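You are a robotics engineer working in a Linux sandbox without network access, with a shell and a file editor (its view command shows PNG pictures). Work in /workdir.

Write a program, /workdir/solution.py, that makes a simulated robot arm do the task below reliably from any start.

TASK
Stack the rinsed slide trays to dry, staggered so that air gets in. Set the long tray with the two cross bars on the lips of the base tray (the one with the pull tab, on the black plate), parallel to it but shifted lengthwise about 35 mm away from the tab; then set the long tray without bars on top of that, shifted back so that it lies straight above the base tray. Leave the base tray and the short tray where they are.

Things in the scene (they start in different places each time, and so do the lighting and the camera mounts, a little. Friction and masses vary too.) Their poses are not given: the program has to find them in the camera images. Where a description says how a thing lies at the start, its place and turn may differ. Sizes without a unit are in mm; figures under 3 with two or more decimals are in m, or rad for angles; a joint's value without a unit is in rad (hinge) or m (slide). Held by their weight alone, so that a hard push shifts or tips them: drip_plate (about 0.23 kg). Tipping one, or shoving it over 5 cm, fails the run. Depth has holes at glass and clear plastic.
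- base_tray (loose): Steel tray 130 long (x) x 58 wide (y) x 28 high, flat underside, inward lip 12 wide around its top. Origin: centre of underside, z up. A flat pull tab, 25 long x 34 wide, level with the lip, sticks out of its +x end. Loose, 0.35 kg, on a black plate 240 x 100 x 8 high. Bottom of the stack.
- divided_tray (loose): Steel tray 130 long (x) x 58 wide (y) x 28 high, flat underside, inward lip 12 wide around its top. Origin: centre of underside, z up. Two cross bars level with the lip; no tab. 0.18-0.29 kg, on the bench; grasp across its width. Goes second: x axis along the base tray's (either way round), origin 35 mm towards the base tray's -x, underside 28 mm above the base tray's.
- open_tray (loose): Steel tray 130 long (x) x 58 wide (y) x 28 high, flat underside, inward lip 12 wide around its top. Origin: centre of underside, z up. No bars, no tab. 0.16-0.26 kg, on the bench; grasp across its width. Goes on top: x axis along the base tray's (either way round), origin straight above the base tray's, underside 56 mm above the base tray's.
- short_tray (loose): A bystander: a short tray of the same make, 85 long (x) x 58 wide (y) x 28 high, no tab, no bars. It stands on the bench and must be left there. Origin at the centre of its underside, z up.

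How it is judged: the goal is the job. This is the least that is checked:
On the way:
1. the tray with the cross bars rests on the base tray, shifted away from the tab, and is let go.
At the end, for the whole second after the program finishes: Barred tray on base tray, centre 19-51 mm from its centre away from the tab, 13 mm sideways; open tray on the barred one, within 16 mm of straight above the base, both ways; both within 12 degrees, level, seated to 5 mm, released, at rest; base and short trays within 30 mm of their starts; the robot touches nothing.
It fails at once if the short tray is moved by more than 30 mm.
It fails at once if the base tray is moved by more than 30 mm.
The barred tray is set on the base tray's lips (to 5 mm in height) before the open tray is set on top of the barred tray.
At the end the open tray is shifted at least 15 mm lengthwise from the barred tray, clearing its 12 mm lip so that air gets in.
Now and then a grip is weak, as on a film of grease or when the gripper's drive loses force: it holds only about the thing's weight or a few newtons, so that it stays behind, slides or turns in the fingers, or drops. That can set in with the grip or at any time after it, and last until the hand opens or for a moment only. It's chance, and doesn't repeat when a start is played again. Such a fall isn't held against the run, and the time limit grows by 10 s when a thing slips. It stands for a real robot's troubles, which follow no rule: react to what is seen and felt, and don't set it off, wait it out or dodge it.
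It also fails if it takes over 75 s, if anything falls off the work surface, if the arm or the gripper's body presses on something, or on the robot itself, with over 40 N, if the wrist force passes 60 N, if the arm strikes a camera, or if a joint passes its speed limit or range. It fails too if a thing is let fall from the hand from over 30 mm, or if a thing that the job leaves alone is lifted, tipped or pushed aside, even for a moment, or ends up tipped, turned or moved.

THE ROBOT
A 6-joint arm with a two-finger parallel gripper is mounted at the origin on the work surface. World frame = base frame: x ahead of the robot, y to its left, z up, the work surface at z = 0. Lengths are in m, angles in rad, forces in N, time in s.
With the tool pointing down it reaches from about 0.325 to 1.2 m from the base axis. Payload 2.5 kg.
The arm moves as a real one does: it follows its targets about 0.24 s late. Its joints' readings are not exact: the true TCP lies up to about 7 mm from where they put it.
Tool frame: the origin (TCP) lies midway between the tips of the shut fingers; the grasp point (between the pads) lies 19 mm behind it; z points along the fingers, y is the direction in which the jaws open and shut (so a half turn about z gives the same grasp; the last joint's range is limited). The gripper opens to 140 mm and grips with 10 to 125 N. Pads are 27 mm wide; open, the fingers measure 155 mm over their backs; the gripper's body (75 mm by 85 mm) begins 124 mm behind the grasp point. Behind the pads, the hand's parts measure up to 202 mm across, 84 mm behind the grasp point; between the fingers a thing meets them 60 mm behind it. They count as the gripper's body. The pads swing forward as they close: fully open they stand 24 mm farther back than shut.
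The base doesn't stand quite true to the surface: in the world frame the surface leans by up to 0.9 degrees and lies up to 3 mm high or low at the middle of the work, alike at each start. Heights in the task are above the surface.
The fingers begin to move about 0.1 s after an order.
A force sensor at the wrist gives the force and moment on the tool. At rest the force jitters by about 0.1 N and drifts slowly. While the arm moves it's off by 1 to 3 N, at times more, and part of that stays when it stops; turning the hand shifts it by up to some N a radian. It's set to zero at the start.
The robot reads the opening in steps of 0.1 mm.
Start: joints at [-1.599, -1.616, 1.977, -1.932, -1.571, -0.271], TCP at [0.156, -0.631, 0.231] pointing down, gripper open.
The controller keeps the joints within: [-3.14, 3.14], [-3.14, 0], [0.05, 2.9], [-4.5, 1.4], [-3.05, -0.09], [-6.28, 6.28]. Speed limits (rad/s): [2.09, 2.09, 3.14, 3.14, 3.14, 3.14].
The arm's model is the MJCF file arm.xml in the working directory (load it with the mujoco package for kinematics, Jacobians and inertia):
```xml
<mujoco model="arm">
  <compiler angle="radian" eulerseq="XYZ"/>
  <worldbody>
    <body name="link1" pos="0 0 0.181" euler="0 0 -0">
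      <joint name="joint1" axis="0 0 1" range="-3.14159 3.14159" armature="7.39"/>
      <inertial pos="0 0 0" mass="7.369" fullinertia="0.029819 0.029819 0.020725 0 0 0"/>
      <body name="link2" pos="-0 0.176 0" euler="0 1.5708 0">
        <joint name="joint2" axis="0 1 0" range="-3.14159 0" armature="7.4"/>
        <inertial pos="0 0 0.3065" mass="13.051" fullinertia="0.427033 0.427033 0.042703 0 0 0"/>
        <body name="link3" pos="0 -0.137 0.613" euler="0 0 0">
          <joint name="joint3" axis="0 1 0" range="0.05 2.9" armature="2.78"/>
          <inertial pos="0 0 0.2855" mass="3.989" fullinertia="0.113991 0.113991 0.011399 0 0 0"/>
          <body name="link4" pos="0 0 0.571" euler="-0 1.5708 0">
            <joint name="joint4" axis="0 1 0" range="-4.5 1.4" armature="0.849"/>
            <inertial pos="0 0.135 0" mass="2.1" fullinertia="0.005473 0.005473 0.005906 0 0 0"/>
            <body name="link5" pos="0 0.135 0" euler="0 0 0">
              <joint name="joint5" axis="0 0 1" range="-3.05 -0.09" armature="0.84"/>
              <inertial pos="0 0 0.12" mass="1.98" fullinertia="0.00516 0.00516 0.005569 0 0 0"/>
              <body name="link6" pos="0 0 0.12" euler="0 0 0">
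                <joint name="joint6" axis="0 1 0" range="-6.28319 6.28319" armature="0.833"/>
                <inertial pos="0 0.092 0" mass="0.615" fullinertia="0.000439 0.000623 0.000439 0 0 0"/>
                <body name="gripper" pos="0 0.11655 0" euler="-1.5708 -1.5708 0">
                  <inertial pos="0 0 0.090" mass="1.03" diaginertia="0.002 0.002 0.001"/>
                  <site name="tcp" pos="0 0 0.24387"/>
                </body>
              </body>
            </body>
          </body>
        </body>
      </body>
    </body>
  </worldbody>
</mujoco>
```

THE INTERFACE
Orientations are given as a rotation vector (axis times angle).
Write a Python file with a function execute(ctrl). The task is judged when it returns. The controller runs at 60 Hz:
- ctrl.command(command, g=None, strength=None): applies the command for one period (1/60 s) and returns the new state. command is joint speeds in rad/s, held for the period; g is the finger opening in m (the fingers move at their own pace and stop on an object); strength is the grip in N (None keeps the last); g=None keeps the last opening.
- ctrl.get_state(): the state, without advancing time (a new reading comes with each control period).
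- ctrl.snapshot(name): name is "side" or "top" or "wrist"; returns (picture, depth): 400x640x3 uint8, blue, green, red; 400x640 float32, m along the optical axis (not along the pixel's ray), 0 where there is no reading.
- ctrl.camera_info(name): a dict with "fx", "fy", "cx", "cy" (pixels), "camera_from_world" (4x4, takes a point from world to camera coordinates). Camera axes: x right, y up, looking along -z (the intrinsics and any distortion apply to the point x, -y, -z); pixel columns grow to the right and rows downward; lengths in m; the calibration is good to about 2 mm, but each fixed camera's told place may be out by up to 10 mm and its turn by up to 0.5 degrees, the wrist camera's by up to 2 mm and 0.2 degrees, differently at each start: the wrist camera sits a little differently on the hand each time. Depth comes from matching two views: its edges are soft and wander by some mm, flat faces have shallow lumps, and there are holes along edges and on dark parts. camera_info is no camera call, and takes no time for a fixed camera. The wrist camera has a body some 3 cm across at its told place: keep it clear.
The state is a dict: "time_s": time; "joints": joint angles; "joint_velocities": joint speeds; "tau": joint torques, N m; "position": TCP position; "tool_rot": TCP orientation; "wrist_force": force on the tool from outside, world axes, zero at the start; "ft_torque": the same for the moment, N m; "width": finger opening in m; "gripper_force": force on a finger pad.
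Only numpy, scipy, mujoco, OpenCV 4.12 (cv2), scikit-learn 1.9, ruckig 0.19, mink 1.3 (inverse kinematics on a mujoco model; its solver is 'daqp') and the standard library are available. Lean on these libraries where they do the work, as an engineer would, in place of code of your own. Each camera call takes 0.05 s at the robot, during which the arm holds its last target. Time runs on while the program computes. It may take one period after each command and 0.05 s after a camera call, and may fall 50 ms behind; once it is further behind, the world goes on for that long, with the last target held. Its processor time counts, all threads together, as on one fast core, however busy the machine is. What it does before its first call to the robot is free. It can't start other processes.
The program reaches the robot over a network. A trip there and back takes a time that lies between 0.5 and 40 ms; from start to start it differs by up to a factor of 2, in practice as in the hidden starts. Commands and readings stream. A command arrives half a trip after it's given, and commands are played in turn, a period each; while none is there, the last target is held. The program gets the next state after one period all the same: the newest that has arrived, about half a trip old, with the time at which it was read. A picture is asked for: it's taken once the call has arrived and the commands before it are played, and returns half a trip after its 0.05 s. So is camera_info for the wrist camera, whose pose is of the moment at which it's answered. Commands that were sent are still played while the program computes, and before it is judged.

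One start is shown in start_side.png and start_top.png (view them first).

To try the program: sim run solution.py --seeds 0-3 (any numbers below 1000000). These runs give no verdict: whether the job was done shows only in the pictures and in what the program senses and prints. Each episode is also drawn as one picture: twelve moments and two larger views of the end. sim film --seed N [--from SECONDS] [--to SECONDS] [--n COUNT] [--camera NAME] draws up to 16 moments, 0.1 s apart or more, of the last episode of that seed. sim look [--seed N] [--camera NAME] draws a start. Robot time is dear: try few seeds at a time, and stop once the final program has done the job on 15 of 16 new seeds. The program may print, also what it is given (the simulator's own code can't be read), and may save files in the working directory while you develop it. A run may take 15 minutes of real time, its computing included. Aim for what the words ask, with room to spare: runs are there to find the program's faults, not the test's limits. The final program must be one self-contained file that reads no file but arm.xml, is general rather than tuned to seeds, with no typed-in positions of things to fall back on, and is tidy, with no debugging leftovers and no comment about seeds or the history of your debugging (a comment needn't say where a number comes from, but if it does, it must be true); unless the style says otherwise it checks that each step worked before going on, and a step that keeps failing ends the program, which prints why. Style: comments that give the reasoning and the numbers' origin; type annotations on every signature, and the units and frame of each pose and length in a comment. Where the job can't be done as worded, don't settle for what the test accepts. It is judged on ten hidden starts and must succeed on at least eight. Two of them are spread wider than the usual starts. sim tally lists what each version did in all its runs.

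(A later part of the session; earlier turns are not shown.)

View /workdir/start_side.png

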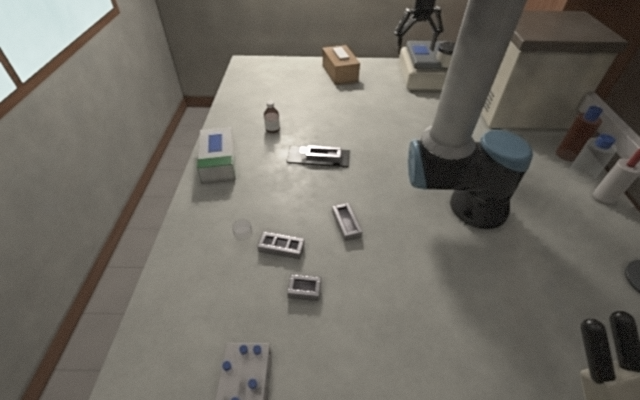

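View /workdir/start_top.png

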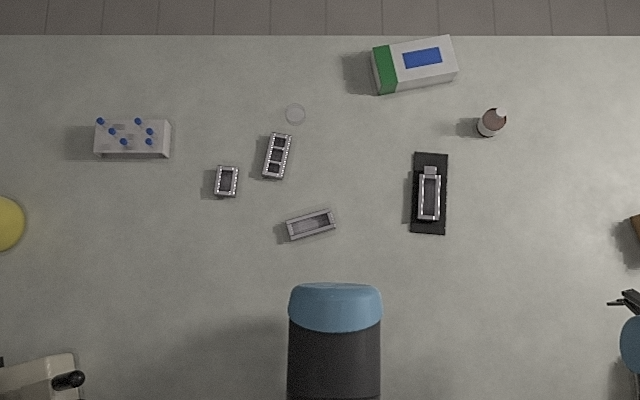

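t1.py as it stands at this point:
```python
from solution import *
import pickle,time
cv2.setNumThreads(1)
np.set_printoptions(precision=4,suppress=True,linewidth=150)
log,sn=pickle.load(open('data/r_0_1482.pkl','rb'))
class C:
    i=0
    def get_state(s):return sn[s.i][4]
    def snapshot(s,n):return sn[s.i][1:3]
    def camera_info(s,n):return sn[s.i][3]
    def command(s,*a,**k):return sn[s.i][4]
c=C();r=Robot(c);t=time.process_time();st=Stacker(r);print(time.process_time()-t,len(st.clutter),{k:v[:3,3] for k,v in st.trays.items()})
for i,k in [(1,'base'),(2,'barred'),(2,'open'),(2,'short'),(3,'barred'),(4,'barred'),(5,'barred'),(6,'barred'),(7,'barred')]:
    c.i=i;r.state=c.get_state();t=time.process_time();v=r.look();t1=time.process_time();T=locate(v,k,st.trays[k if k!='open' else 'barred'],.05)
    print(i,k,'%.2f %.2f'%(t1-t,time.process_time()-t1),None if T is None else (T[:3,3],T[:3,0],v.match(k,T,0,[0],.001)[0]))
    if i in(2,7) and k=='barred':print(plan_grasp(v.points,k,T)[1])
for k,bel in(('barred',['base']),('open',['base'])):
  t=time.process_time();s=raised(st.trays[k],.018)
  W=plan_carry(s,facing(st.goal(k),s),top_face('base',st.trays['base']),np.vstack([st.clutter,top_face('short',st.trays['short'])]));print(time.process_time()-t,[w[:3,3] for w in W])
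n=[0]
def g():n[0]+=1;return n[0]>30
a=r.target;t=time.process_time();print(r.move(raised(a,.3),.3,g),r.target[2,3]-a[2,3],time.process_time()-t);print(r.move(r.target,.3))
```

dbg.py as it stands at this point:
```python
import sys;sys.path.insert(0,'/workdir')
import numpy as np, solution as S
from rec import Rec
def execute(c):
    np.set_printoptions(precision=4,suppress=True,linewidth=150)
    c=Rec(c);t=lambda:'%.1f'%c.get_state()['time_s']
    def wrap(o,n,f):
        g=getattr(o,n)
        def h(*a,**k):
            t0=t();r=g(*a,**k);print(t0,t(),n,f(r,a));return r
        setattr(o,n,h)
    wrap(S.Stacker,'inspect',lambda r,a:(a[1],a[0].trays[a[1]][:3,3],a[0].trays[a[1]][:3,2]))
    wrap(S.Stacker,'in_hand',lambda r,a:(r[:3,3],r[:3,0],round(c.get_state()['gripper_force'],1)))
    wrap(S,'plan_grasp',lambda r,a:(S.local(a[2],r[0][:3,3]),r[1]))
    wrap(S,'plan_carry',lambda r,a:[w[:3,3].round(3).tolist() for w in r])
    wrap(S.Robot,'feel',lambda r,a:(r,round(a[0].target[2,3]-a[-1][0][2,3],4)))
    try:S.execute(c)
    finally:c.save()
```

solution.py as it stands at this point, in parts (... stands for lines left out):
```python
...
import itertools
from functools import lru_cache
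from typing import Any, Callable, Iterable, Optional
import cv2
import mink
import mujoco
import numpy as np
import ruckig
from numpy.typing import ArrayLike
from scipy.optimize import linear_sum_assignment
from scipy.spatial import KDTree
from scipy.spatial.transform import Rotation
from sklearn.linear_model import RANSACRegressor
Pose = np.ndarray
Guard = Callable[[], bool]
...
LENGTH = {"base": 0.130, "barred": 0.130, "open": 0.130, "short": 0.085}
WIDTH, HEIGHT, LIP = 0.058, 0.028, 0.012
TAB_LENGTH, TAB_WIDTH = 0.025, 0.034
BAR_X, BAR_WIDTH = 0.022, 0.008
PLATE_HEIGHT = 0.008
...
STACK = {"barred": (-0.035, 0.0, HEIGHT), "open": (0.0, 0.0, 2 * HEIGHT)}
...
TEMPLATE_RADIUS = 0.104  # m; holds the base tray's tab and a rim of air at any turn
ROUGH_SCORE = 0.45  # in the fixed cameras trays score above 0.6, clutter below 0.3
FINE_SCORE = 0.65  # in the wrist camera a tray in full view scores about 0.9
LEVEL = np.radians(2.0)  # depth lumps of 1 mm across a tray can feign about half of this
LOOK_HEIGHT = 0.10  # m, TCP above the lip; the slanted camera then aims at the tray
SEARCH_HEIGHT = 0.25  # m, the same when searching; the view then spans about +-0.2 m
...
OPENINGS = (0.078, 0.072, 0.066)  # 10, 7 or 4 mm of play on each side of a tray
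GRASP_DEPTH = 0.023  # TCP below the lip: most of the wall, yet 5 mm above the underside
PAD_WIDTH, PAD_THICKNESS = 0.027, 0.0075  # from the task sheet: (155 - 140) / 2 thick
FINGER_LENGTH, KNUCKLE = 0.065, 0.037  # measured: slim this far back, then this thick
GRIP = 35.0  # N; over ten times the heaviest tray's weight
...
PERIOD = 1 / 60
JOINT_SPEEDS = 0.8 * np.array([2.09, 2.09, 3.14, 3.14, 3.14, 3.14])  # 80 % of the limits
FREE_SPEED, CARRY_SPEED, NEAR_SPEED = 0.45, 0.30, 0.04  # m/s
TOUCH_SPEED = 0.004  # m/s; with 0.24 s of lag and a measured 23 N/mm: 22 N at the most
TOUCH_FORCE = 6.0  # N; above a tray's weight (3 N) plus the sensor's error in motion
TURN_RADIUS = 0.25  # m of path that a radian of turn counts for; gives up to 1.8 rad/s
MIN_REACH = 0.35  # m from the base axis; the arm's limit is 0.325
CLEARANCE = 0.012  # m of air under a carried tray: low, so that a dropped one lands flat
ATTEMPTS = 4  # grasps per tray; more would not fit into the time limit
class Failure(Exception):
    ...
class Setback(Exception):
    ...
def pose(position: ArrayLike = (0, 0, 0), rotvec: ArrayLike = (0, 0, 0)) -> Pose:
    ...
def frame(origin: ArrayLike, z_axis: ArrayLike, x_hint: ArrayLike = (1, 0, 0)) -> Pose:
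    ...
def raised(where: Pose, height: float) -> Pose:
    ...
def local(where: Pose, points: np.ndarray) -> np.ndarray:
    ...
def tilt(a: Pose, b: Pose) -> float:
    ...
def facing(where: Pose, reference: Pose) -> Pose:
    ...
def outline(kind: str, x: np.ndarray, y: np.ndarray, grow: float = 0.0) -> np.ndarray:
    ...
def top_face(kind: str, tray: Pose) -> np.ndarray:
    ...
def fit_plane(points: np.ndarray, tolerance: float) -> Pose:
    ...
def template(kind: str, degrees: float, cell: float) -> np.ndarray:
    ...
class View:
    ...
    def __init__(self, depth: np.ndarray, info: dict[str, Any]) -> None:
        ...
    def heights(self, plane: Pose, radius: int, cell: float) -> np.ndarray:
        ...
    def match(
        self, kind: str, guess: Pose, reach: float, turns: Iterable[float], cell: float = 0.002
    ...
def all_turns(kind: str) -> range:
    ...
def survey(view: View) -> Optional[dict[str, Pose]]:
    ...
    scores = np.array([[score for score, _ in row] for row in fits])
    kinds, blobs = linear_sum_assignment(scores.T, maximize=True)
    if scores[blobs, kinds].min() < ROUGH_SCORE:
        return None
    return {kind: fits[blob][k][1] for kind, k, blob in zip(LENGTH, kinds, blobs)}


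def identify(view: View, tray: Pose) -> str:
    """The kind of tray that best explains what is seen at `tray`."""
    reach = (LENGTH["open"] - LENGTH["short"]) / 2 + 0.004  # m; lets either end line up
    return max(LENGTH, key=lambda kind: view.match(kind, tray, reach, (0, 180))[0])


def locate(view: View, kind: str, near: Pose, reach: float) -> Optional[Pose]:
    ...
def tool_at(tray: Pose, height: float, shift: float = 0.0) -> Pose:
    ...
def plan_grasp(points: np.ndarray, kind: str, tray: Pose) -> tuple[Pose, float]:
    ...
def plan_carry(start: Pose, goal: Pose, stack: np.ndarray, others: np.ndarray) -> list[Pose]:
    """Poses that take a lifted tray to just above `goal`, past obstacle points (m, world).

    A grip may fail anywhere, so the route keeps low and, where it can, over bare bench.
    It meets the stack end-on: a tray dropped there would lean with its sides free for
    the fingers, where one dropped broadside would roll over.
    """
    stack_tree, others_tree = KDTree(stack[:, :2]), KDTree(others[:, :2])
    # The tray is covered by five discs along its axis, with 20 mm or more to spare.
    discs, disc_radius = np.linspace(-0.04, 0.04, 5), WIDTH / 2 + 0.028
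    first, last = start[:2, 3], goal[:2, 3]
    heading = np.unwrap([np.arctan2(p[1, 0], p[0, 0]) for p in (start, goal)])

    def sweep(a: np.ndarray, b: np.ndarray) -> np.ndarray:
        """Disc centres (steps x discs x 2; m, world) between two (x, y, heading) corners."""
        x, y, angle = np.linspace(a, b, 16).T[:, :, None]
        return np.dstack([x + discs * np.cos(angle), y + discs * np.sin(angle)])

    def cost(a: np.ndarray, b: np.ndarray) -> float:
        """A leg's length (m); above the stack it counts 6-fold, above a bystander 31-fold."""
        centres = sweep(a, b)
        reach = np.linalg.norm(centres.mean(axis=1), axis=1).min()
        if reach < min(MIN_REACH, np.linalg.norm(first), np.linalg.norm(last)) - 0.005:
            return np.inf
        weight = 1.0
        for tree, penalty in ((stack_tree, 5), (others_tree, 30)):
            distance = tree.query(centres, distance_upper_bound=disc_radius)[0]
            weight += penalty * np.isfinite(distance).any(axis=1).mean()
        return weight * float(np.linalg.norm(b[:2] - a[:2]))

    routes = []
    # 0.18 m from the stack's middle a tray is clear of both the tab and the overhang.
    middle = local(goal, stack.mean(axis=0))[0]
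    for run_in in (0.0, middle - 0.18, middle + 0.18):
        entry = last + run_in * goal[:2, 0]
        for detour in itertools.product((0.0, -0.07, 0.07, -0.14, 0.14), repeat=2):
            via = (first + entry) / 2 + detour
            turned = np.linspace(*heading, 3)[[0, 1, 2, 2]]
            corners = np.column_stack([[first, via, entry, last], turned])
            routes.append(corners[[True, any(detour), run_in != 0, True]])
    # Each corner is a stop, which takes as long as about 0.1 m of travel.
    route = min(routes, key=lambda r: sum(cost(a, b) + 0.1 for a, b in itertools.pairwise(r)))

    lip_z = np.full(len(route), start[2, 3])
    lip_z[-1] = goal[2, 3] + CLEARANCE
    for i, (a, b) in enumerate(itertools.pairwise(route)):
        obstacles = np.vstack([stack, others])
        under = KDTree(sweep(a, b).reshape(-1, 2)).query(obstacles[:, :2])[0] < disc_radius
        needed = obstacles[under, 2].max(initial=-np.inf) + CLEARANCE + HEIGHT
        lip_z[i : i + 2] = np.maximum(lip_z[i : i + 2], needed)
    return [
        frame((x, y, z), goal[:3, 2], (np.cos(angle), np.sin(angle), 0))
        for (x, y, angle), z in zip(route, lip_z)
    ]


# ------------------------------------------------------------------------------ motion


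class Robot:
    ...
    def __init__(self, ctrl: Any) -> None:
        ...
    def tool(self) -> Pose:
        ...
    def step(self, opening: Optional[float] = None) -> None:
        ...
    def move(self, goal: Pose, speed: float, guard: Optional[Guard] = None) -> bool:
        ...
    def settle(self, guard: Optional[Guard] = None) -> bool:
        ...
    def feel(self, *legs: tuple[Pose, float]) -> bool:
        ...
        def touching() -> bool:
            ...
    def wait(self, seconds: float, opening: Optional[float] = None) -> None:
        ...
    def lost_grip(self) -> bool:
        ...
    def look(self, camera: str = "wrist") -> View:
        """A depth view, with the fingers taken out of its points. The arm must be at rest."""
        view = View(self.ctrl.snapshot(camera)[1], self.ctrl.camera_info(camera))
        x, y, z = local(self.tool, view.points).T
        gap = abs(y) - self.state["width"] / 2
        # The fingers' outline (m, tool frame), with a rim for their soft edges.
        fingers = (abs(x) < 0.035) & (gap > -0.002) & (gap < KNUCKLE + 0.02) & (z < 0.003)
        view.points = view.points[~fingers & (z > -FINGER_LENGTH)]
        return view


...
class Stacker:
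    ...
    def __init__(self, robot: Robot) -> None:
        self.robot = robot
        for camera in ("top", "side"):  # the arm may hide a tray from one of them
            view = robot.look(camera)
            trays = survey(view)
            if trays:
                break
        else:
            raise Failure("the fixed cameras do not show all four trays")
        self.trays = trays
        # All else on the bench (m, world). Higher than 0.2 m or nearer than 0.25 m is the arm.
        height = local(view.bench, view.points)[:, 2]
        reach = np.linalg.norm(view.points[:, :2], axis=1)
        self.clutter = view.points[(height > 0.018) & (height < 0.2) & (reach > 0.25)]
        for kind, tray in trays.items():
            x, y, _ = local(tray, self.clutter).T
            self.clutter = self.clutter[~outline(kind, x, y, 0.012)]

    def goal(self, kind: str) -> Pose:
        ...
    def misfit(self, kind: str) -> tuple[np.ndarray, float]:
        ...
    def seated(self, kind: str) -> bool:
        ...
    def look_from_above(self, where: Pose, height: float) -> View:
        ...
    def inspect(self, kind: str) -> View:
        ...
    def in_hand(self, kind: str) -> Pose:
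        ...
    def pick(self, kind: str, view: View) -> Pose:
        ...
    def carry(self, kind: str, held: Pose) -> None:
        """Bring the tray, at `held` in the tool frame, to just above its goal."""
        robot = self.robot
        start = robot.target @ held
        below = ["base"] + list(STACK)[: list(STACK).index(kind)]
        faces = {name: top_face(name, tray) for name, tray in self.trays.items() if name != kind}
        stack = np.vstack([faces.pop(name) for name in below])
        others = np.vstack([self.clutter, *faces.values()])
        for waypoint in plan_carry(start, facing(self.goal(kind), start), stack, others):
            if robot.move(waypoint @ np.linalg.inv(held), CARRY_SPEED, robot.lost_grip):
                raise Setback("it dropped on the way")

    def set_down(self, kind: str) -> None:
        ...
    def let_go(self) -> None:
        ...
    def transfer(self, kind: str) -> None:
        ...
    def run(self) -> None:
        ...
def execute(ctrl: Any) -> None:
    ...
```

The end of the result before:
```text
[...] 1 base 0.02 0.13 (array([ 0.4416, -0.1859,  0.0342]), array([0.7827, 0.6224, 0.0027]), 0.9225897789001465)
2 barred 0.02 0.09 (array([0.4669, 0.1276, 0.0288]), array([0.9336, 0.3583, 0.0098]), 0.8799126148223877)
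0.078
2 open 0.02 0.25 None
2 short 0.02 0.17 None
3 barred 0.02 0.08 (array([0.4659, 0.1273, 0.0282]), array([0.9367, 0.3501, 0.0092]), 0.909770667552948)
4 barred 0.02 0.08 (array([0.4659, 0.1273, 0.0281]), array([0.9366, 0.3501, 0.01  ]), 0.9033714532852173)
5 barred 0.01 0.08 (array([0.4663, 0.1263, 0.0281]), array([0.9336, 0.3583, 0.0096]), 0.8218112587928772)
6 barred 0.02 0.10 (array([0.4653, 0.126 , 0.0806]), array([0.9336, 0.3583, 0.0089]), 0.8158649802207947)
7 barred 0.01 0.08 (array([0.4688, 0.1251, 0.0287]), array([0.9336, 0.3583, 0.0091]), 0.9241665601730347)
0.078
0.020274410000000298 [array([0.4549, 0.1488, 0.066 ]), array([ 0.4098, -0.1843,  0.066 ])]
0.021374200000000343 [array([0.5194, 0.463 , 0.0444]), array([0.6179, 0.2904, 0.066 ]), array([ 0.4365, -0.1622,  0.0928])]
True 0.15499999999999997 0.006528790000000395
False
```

```bash
cd /workdir; python - <<'E'
s=open('solution.py').read()
s=s.replace('''        """A leg's length (m); above the stack it counts 6-fold, above a bystander 31-fold."""''','''        """A leg's length (m), weighted up above a bystander or broadside to the stack."""''')
s=s.replace('''        weight = 1.0
        for tree, penalty in ((stack_tree, 5), (others_tree, 30)):
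            distance = tree.query(centres, distance_upper_bound=disc_radius)[0]
            weight += penalty * np.isfinite(distance).any(axis=1).mean()
        return weight * float(np.linalg.norm(b[:2] - a[:2]))
''','''        length, broadside = np.linalg.norm((b - a)[:2]), abs((b - a)[:2] @ goal[:2, 1])
        over_stack, over_others = (
            np.isfinite(tree.query(centres, distance_upper_bound=disc_radius)[0]).any(axis=1).mean()
            for tree in (stack_tree, others_tree)
        )
        # Hitting a bystander cannot be undone, so that is worth the longer detour.
        return float(length + 10 * broadside * over_stack + 30 * length * over_others)
''')
s=s.replace("np.linspace(a, b, 16)","np.linspace(a, b, 30)")
s=s.replace('''                raise Setback("it dropped on the way")''','''                robot.wait(0.8)  # enough for the arm to stop and for empty fingers to shut
                if robot.state["width"] > LIP / 2:  # still caught by an edge: no letting go here
                    fall = robot.target[2, 3] - (self.trays["base"][2, 3] - HEIGHT)
                    robot.feel((raised(robot.target, -fall), 2 * TOUCH_SPEED))
                raise Setback("it slipped out on the way")''')
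s=s.replace('''        self.robot = robot
        for camera''','''        self.robot = robot
        self.opening = OPENINGS[0]  # m; what the surroundings of the latest grasp allow
        for camera''')
open('solution.py','w').write(s)
E
python t1.py | tail -4; sim run dbg.py --seeds 1-3
```

```text
0.024955589999999805 [array([0.4549, 0.1488, 0.066 ]), array([ 0.4098, -0.1843,  0.066 ])]
0.027587560000000177 [array([0.5194, 0.463 , 0.0444]), array([0.6179, 0.2904, 0.066 ]), array([ 0.4365, -0.1622,  0.0928])]
True 0.15499999999999997 0.006085660000000104
False
seed 1: ran (34.54 s, 2.46 s of it while the program computed)
  peaks (forces smoothed over 0.04 s; joint_speed as a share of its limit): {'wrist_N': 11.55, 'joint_speed': 0.56}
  printed:
    1.2 4.7 inspect ('base', array([ 0.4416, -0.1859,  0.0342]), array([-0.0029,  0.0005,  1.    ]))
    4.7 6.6 inspect ('barred', array([0.4664, 0.1266, 0.0286]), array([-0.0098, -0.0002,  1.    ]))
    6.6 6.6 plan_grasp (array([ 0.012,  0.   , -0.023]), 0.078)
    7.9 9.2 feel (False, np.float64(0.0))
    10.0 10.7 in_hand (array([-0.0113, -0.0011, -0.022 ]), array([ 1.    , -0.0087,  0.0002]), 35.9)
    10.7 10.7 plan_carry [[0.466, 0.125, 0.074], [0.414, -0.208, 0.074]]
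    12.6 13.3 in_hand (array([-0.0112, -0.0009, -0.0221]), array([ 1.    , -0.0085, -0.0001]), 35.8)
    13.6 15.8 feel (True, np.float64(0.0041))
    16.7 18.1 inspect ('barred', array([ 0.4141, -0.208 ,  0.0619]), array([-0.002 ,  0.0001,  1.    ]))
    18.1 20.7 inspect ('open', array([0.5347, 0.4422, 0.0314]), array([-0.0135, -0.0029,  0.9999]))
    20.7 20.7 plan_grasp (array([-0.012,  0.   , -0.023]), 0.078)
    21.9 23.2 feel (False, np.float64(0.0))
    24.0 24.6 in_hand (array([ 0.0136, -0.001 , -0.0218]), array([ 1.    , -0.    ,  0.0005]), 36.7)
    24.6 24.6 plan_carry [[0.533, 0.441, 0.048], [0.627, 0.267, 0.102], [0.441, -0.186, 0.102]]
    27.9 28.6 in_hand (array([ 0.0137, -0.0009, -0.0221]), array([1.    , 0.0002, 0.0008]), 36.7)
    28.7 30.8 feel (True, np.float64(0.0046))
    31.8 33.2 inspect ('open', array([ 0.4414, -0.1863,  0.0904]), array([-0.0034,  0.0005,  1.    ]))
    barred tray seated at try 1: [-0.2 -0.3 -0.3] mm (along, across, up) and 0.5 degrees from its goal
    open tray seated at try 1: [-0.2 -0.3  0.1] mm (along, across, up) and 0.0 degrees from its goal
    saved r_3_2497
seed 2: ran (34.78 s, 2.36 s of it while the program computed)
  peaks (forces smoothed over 0.04 s; joint_speed as a share of its limit): {'wrist_N': 10.85, 'joint_speed': 0.37}
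  printed:
    1.2 3.7 inspect ('base', array([ 0.6088, -0.26  ,  0.033 ]), array([-0.0021,  0.0042,  1.    ]))
    3.7 6.0 inspect ('barred', array([0.5303, 0.2336, 0.0283]), array([-0.0109,  0.0018,  0.9999]))
    6.0 6.0 plan_grasp (array([-0.   ,  0.   , -0.023]), 0.078)
    7.2 8.5 feel (False, np.float64(0.0))
    9.3 9.9 in_hand (array([ 0.0002,  0.0012, -0.0223]), array([ 1.    , -0.0087,  0.0001]), 36.7)
    9.9 9.9 plan_carry [[0.531, 0.233, 0.046], [0.727, 0.125, 0.073], [0.644, -0.263, 0.073]]
    13.0 13.6 in_hand (array([ 0.0001,  0.0006, -0.0224]), array([ 1.    , -0.0004, -0.0003]), 36.7)
    14.1 16.1 feel (True, np.float64(0.0047))
    17.1 18.4 inspect ('barred', array([ 0.6434, -0.2652,  0.0612]), array([-0.0022,  0.0038,  1.    ]))
    18.4 20.9 inspect ('open', array([0.6189, 0.3384, 0.0296]), array([-0.0087,  0.0001,  1.    ]))
    20.9 20.9 plan_grasp (array([-0.   ,  0.   , -0.023]), 0.078)
    22.1 23.3 feel (False, np.float64(0.0))
    24.2 24.7 in_hand (array([-0.0008,  0.0008, -0.0221]), array([ 1.    , -0.    , -0.0001]), 36.1)
    24.7 24.7 plan_carry [[0.618, 0.338, 0.047], [0.683, 0.109, 0.101], [0.609, -0.26, 0.101]]
    27.8 28.5 in_hand (array([-0.0009,  0.0007, -0.0223]), array([ 1.    ,  0.0091, -0.0002]), 36.1)
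    29.0 31.1 feel (True, np.float64(0.0047))
    32.0 33.4 inspect ('open', array([ 0.6086, -0.2622,  0.0891]), array([-0.0016,  0.004 ,  1.    ]))
    barred tray seated at try 1: [-0.   2.5  0. ] mm (along, across, up) and 0.0 degrees from its goal
    open tray seated at try 1: [-0.1  2.4  0.1] mm (along, across, up) and 0.5 degrees from its goal
    saved r_2_2499
seed 3: ran (34.52 s, 2.01 s of it while the program computed)
  peaks (forces smoothed over 0.04 s; joint_speed as a share of its limit): {'wrist_N': 8.13, 'joint_speed': 0.75}
  printed:
    0.9 3.3 inspect ('base', array([ 0.4067, -0.212 ,  0.0335]), array([-0.0028,  0.0015,  1.    ]))
    3.3 5.3 inspect ('barred', array([0.4522, 0.0674, 0.0278]), array([-0.0081,  0.0034,  1.    ]))
    5.3 5.3 plan_grasp (array([ 0.012, -0.   , -0.023]), 0.078)
    6.5 7.8 feel (False, np.float64(0.0))
    8.6 9.2 in_hand (array([-0.0112,  0.0011, -0.0225]), array([ 1.    , -0.0087,  0.0003]), 35.8)
    9.2 9.2 plan_carry [[0.452, 0.069, 0.045], [0.413, 0.062, 0.074], [0.374, -0.225, 0.074]]
    11.6 12.3 in_hand (array([-0.0111,  0.0011, -0.0226]), array([ 1.    , -0.0084, -0.0001]), 35.8)
    12.6 14.7 feel (True, np.float64(0.0047))
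    15.6 17.0 inspect ('barred', array([ 0.3734, -0.2263,  0.0613]), array([-0.0016,  0.0008,  1.    ]))
    17.0 19.6 inspect ('open', array([0.4485, 0.3818, 0.0302]), array([-0.0122, -0.0003,  0.9999]))
    19.6 19.6 plan_grasp (array([ 0.   , -0.   , -0.023]), 0.078)
    20.8 22.1 feel (False, np.float64(0.0))
    22.9 23.5 in_hand (array([ 0.0008,  0.0003, -0.0223]), array([1.    , 0.0087, 0.0002]), 37.1)
    23.5 23.5 plan_carry [[0.448, 0.383, 0.048], [0.365, 0.186, 0.074], [0.562, -0.151, 0.101], [0.407, -0.212, 0.101]]
    27.5 28.1 in_hand (array([ 0.0016,  0.0009, -0.0225]), array([ 1.    , -0.0087,  0.0003]), 37.1)
    28.7 30.8 feel (True, np.float64(0.0049))
    31.7 33.1 inspect ('open', array([ 0.4067, -0.213 ,  0.0897]), array([-0.0027,  0.0012,  1.    ]))
    barred tray seated at try 1: [-1.1 -1.2 -0.1] mm (along, across, up) and 0.5 degrees from its goal
    open tray seated at try 1: [-0.3 -1.1  0.2] mm (along, across, up) and 0.5 degrees from its goal
    saved r_1_2498
seed 1 drawn, picture: /workdir/pics/film_5_1.png
seed 2 drawn, picture: /workdir/pics/film_5_2.png
seed 3 drawn, picture: /workdir/pics/film_5_3.png
3 run
```

View /workdir/pics/film_5_2.png

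```bash
cd /workdir; cat > t2.py <<'E'
from solution import *
import pickle,time,sys
np.set_printoptions(precision=4,suppress=True,linewidth=150)
class C:
    def __init__(s,f):s.log,s.sn=pickle.load(open(f'data/{f}.pkl','rb'));s.i=0
    def get_state(s):return s.sn[s.i][4]
    def snapshot(s,n):return s.sn[s.i][1:3]
    def camera_info(s,n):return s.sn[s.i][3]
    def command(s,*a,**k):return s.sn[s.i][4]
if __name__=='__main__':
  for f in('r_3_2497','r_2_2499','r_1_2498'):
    c=C(f);r=Robot(c);st=Stacker(r)
    for i,k in((2,'barred'),(6,'open')):
        c.i=i;r.state=c.get_state();v=r.look();T=locate(v,k,r.tool,.05);P=local(T,v.points);x,y,z=P.T
        m=(abs(x)<.0165)&(abs(y)>.034)&(abs(y)<.0495)&(z>-.021);print(f,k,m.sum(),P[m][:4].round(3).tolist(),local(T,plan_grasp(v.points,k,T)[0][:3,3]))
E
python t2.py
```

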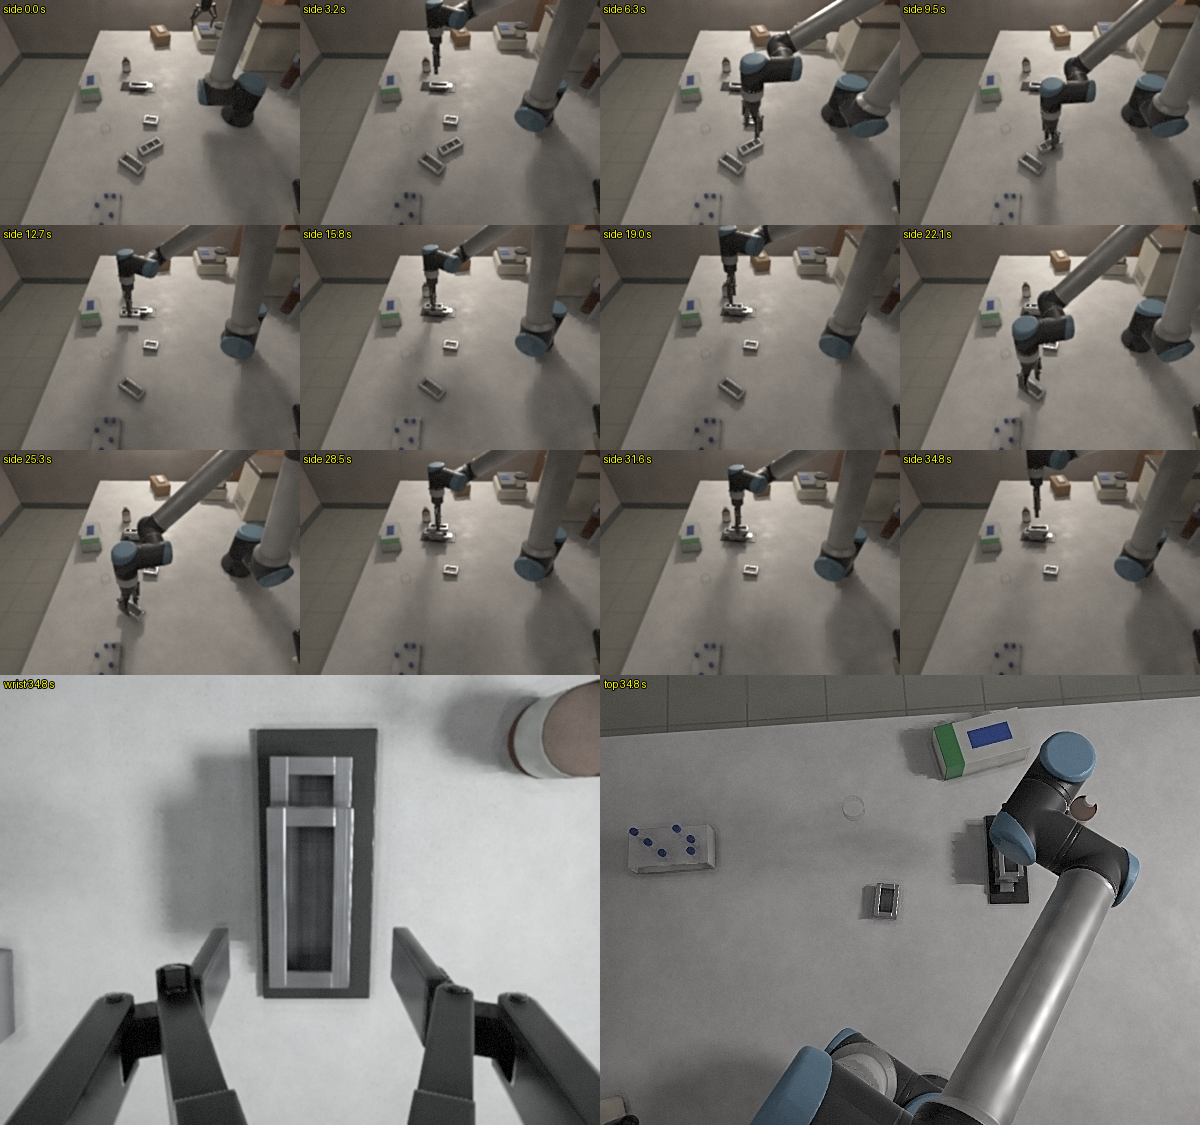

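```text
Traceback (most recent call last):
  File "/workdir/t2.py", line 14, in <module>
    c.i=i;r.state=c.get_state();v=r.look();T=locate(v,k,r.tool,.05);P=local(T,v.points);x,y,z=P.T
                                                                      ~~~~~^^^^^^^^^^^^
  File "/workdir/solution.py", line 102, in local
    return (points - where[:3, 3]) @ where[:3, :3]
                     ~~~~~^^^^^^^
TypeError: 'NoneType' object is not subscriptable
```

```bash
cd /workdir; sed -i "s/((2,'barred'),(6,'open'))/((-8,'barred'),(-4,'open'))/" t2.py; python t2.py
```

```text
r_3_2497 barred 7 [[0.01, -0.048, 0.078], [0.011, -0.048, 0.083], [0.012, 0.048, 0.089], [0.005, -0.041, 0.098]] [ 0.012  0.    -0.023]
r_3_2497 open 7 [[0.003, 0.044, 0.087], [0.003, 0.044, 0.091], [0.005, -0.043, 0.09], [0.002, 0.044, 0.091]] [-0.012  0.    -0.023]
r_2_2499 barred 2 [[-0.001, 0.041, 0.097], [-0.012, 0.04, 0.096]] [-0.     0.    -0.023]
r_2_2499 open 3 [[0.004, 0.041, 0.095], [-0.015, 0.036, 0.078], [-0.013, 0.035, 0.087]] [-0.     0.    -0.023]
r_1_2498 barred 13 [[-0.004, -0.044, 0.093], [-0.0, -0.045, 0.086], [0.003, -0.046, 0.079], [0.004, -0.046, 0.081]] [-0.012 -0.    -0.023]
r_1_2498 open 3 [[0.008, -0.043, 0.093], [0.006, 0.048, 0.09], [0.001, 0.048, 0.091]] [ 0.    -0.    -0.023]
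```

```bash
cd /workdir; python - <<'E'
s=open('solution.py').read()
def rep(a,b):
    global s
    assert s.count(a)==1,a
    s=s.replace(a,b)
rep('''        x, y, z = local(self.tool, view.points).T
        gap = abs(y) - self.state["width"] / 2
        # The fingers' outline (m, tool frame), with a rim for their soft edges.
        fingers = (abs(x) < 0.035) & (gap > -0.002) & (gap < KNUCKLE + 0.02) & (z < 0.003)
        view.points = view.points[~fingers & (z > -FINGER_LENGTH)]
''','''        image = view.image[::2, ::2]
        x, y, z = np.moveaxis(local(self.tool, image), -1, 0)
        beyond_pad = abs(y) - self.state["width"] / 2
        hand = (abs(x) < PAD_WIDTH) & (beyond_pad < 2 * KNUCKLE) & (z < 0)
        hand &= (beyond_pad > -0.002) | (z < -FINGER_LENGTH)
        # The fingers' soft edges trail points in mid-air, a few pixels wide.
        hand = cv2.dilate(np.uint8(hand), np.ones((5, 5), np.uint8))
        view.points = image[(hand == 0) & np.isfinite(z)]
''')
rep('''def identify(''','''def find_clutter(view: View, trays: dict[str, Pose]) -> np.ndarray:
    """Points (m, world) of all that stands on the bench besides the trays and the arm."""
    height = local(view.bench, view.points)[:, 2]
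    solid = view.points[(height > 0.018) & (height < 0.2)]  # above the plate, below the arm
    # Glass shows only as holes; those 20 mm wide or more count as things of a tray's height.
    radius, cell = 240, 0.005
    holes = np.uint8(np.isnan(view.heights(view.bench, radius, cell)))
    cv2.floodFill(holes, None, (0, 0), 0)  # the bench outside the picture
    v, u = np.nonzero(cv2.morphologyEx(holes, cv2.MORPH_OPEN, np.ones((5, 5), np.uint8)))
    glass = np.column_stack([(u - radius) * cell, (v - radius) * cell, np.full(len(u), HEIGHT)])
    points = np.vstack([solid, glass @ view.bench[:3, :3].T + view.bench[:3, 3]])
    points = points[np.linalg.norm(points[:, :2], axis=1) > 0.25]  # nearer is the arm's foot
    for kind, tray in trays.items():
        x, y, _ = local(tray, points).T
        points = points[~outline(kind, x, y, 0.012)]
    return points


def identify(''')
rep("those 20 mm wide","those 25 mm wide")
a=s.index("        # All else on the bench");b=s.index("    def goal(")
s=s[:a]+"        self.clutter = find_clutter(view, trays)\n\n"+s[b:]
rep('''            np.isfinite(tree.query(centres, distance_upper_bound=disc_radius)[0]).any(axis=1).mean()
            for tree in (stack_tree, others_tree)
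        )''','''            # Nearness is 1 above a thing, and fades over the 30 mm a dropped tray may skid.
            np.clip(1 - (tree.query(centres)[0].min(axis=1) - disc_radius) / 0.03, 0, 1).mean()
            for tree in (stack_tree, others_tree)
        )''')
a=s.index("    lip_z = np.full(");b=s.index("    return [\n        frame((x")
s=s[:a]+'''    obstacles = np.vstack([stack, others])
    lip_z = np.full(len(route), start[2, 3])
    for i, (a, b) in enumerate(itertools.pairwise(route)):
        centres = sweep(a, b)
        # Both must clear what they pass: the tray's underside, and the hand's knuckles,
        # which are higher but wider. Each is (disc centres, radius, depth below the lip).
        for part, radius, depth in (
            (centres.reshape(-1, 2), disc_radius, HEIGHT),
            (centres.mean(axis=1), disc_radius + KNUCKLE, GRASP_DEPTH - FINGER_LENGTH),
        ):
            under = KDTree(part).query(obstacles[:, :2])[0] < radius
            needed = obstacles[under, 2].max(initial=-np.inf) + CLEARANCE + depth
            lip_z[i : i + 2] = np.maximum(lip_z[i : i + 2], needed)
'''+s[b:]
rep('''zip(route, lip_z)
    ]
''','''zip(route, lip_z)
    ] + [raised(goal, CLEARANCE)]
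''')
open('solution.py','w').write(s)
E
python t2.py; python - <<'E'
import sys;sys.path.insert(0,'/workdir')
from t2 import *
ims=[]
for f in('r_3_2497','r_2_2499','r_1_2498'):
    st=Stacker(Robot(C(f)));im=np.zeros((500,700,3),np.uint8)
    px=lambda p:(int(350-p[1]*400),int(480-p[0]*400))
    for p in st.clutter:cv2.circle(im,px(p),1,(255,int(p[2]*1500),0))
    F={k:top_face(k,T) for k,T in st.trays.items()}
    for p in np.vstack(list(F.values())):cv2.circle(im,px(p),1,(150,150,150))
    for k in STACK:
        s=raised(st.trays[k],.018);t=time.process_time()
        W=plan_carry(s,facing(st.goal(k),s),np.vstack([F['base']]+[top_face('barred',st.goal('barred'))]*(k=='open')),np.vstack([st.clutter,F['short']]+[F['open']]*(k=='barred')))
        print(time.process_time()-t,[w[2,3].round(3).item() for w in W]);cv2.polylines(im,[np.array([px(w[:,3]) for w in W])],False,(0,255*(k=='open'),255))
    ims.append(im)
cv2.imwrite('m.png',np.hstack(ims))
E
```

View /workdir/m.png

```text
r_3_2497 barred 0 [] [-0.     0.    -0.023]
r_3_2497 open 0 [] [ 0.    -0.    -0.023]
r_2_2499 barred 0 [] [-0.     0.    -0.023]
r_2_2499 open 0 [] [-0.     0.    -0.023]
r_1_2498 barred 0 [] [ 0.     0.    -0.023]
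r_1_2498 open 0 [] [ 0.    -0.    -0.023]
0.04179069000000002 [0.039, 0.066, 0.066, 0.066, 0.064]
0.04535037999999991 [0.044, 0.066, 0.093, 0.093, 0.093]
0.06011494000000006 [0.078, 0.083, 0.083, 0.083]
0.06183186999999979 [0.058, 0.112, 0.112, 0.111]
0.036714970000000235 [0.075, 0.075, 0.075]
0.04645027000000024 [0.046, 0.075, 0.103, 0.103, 0.103]
```

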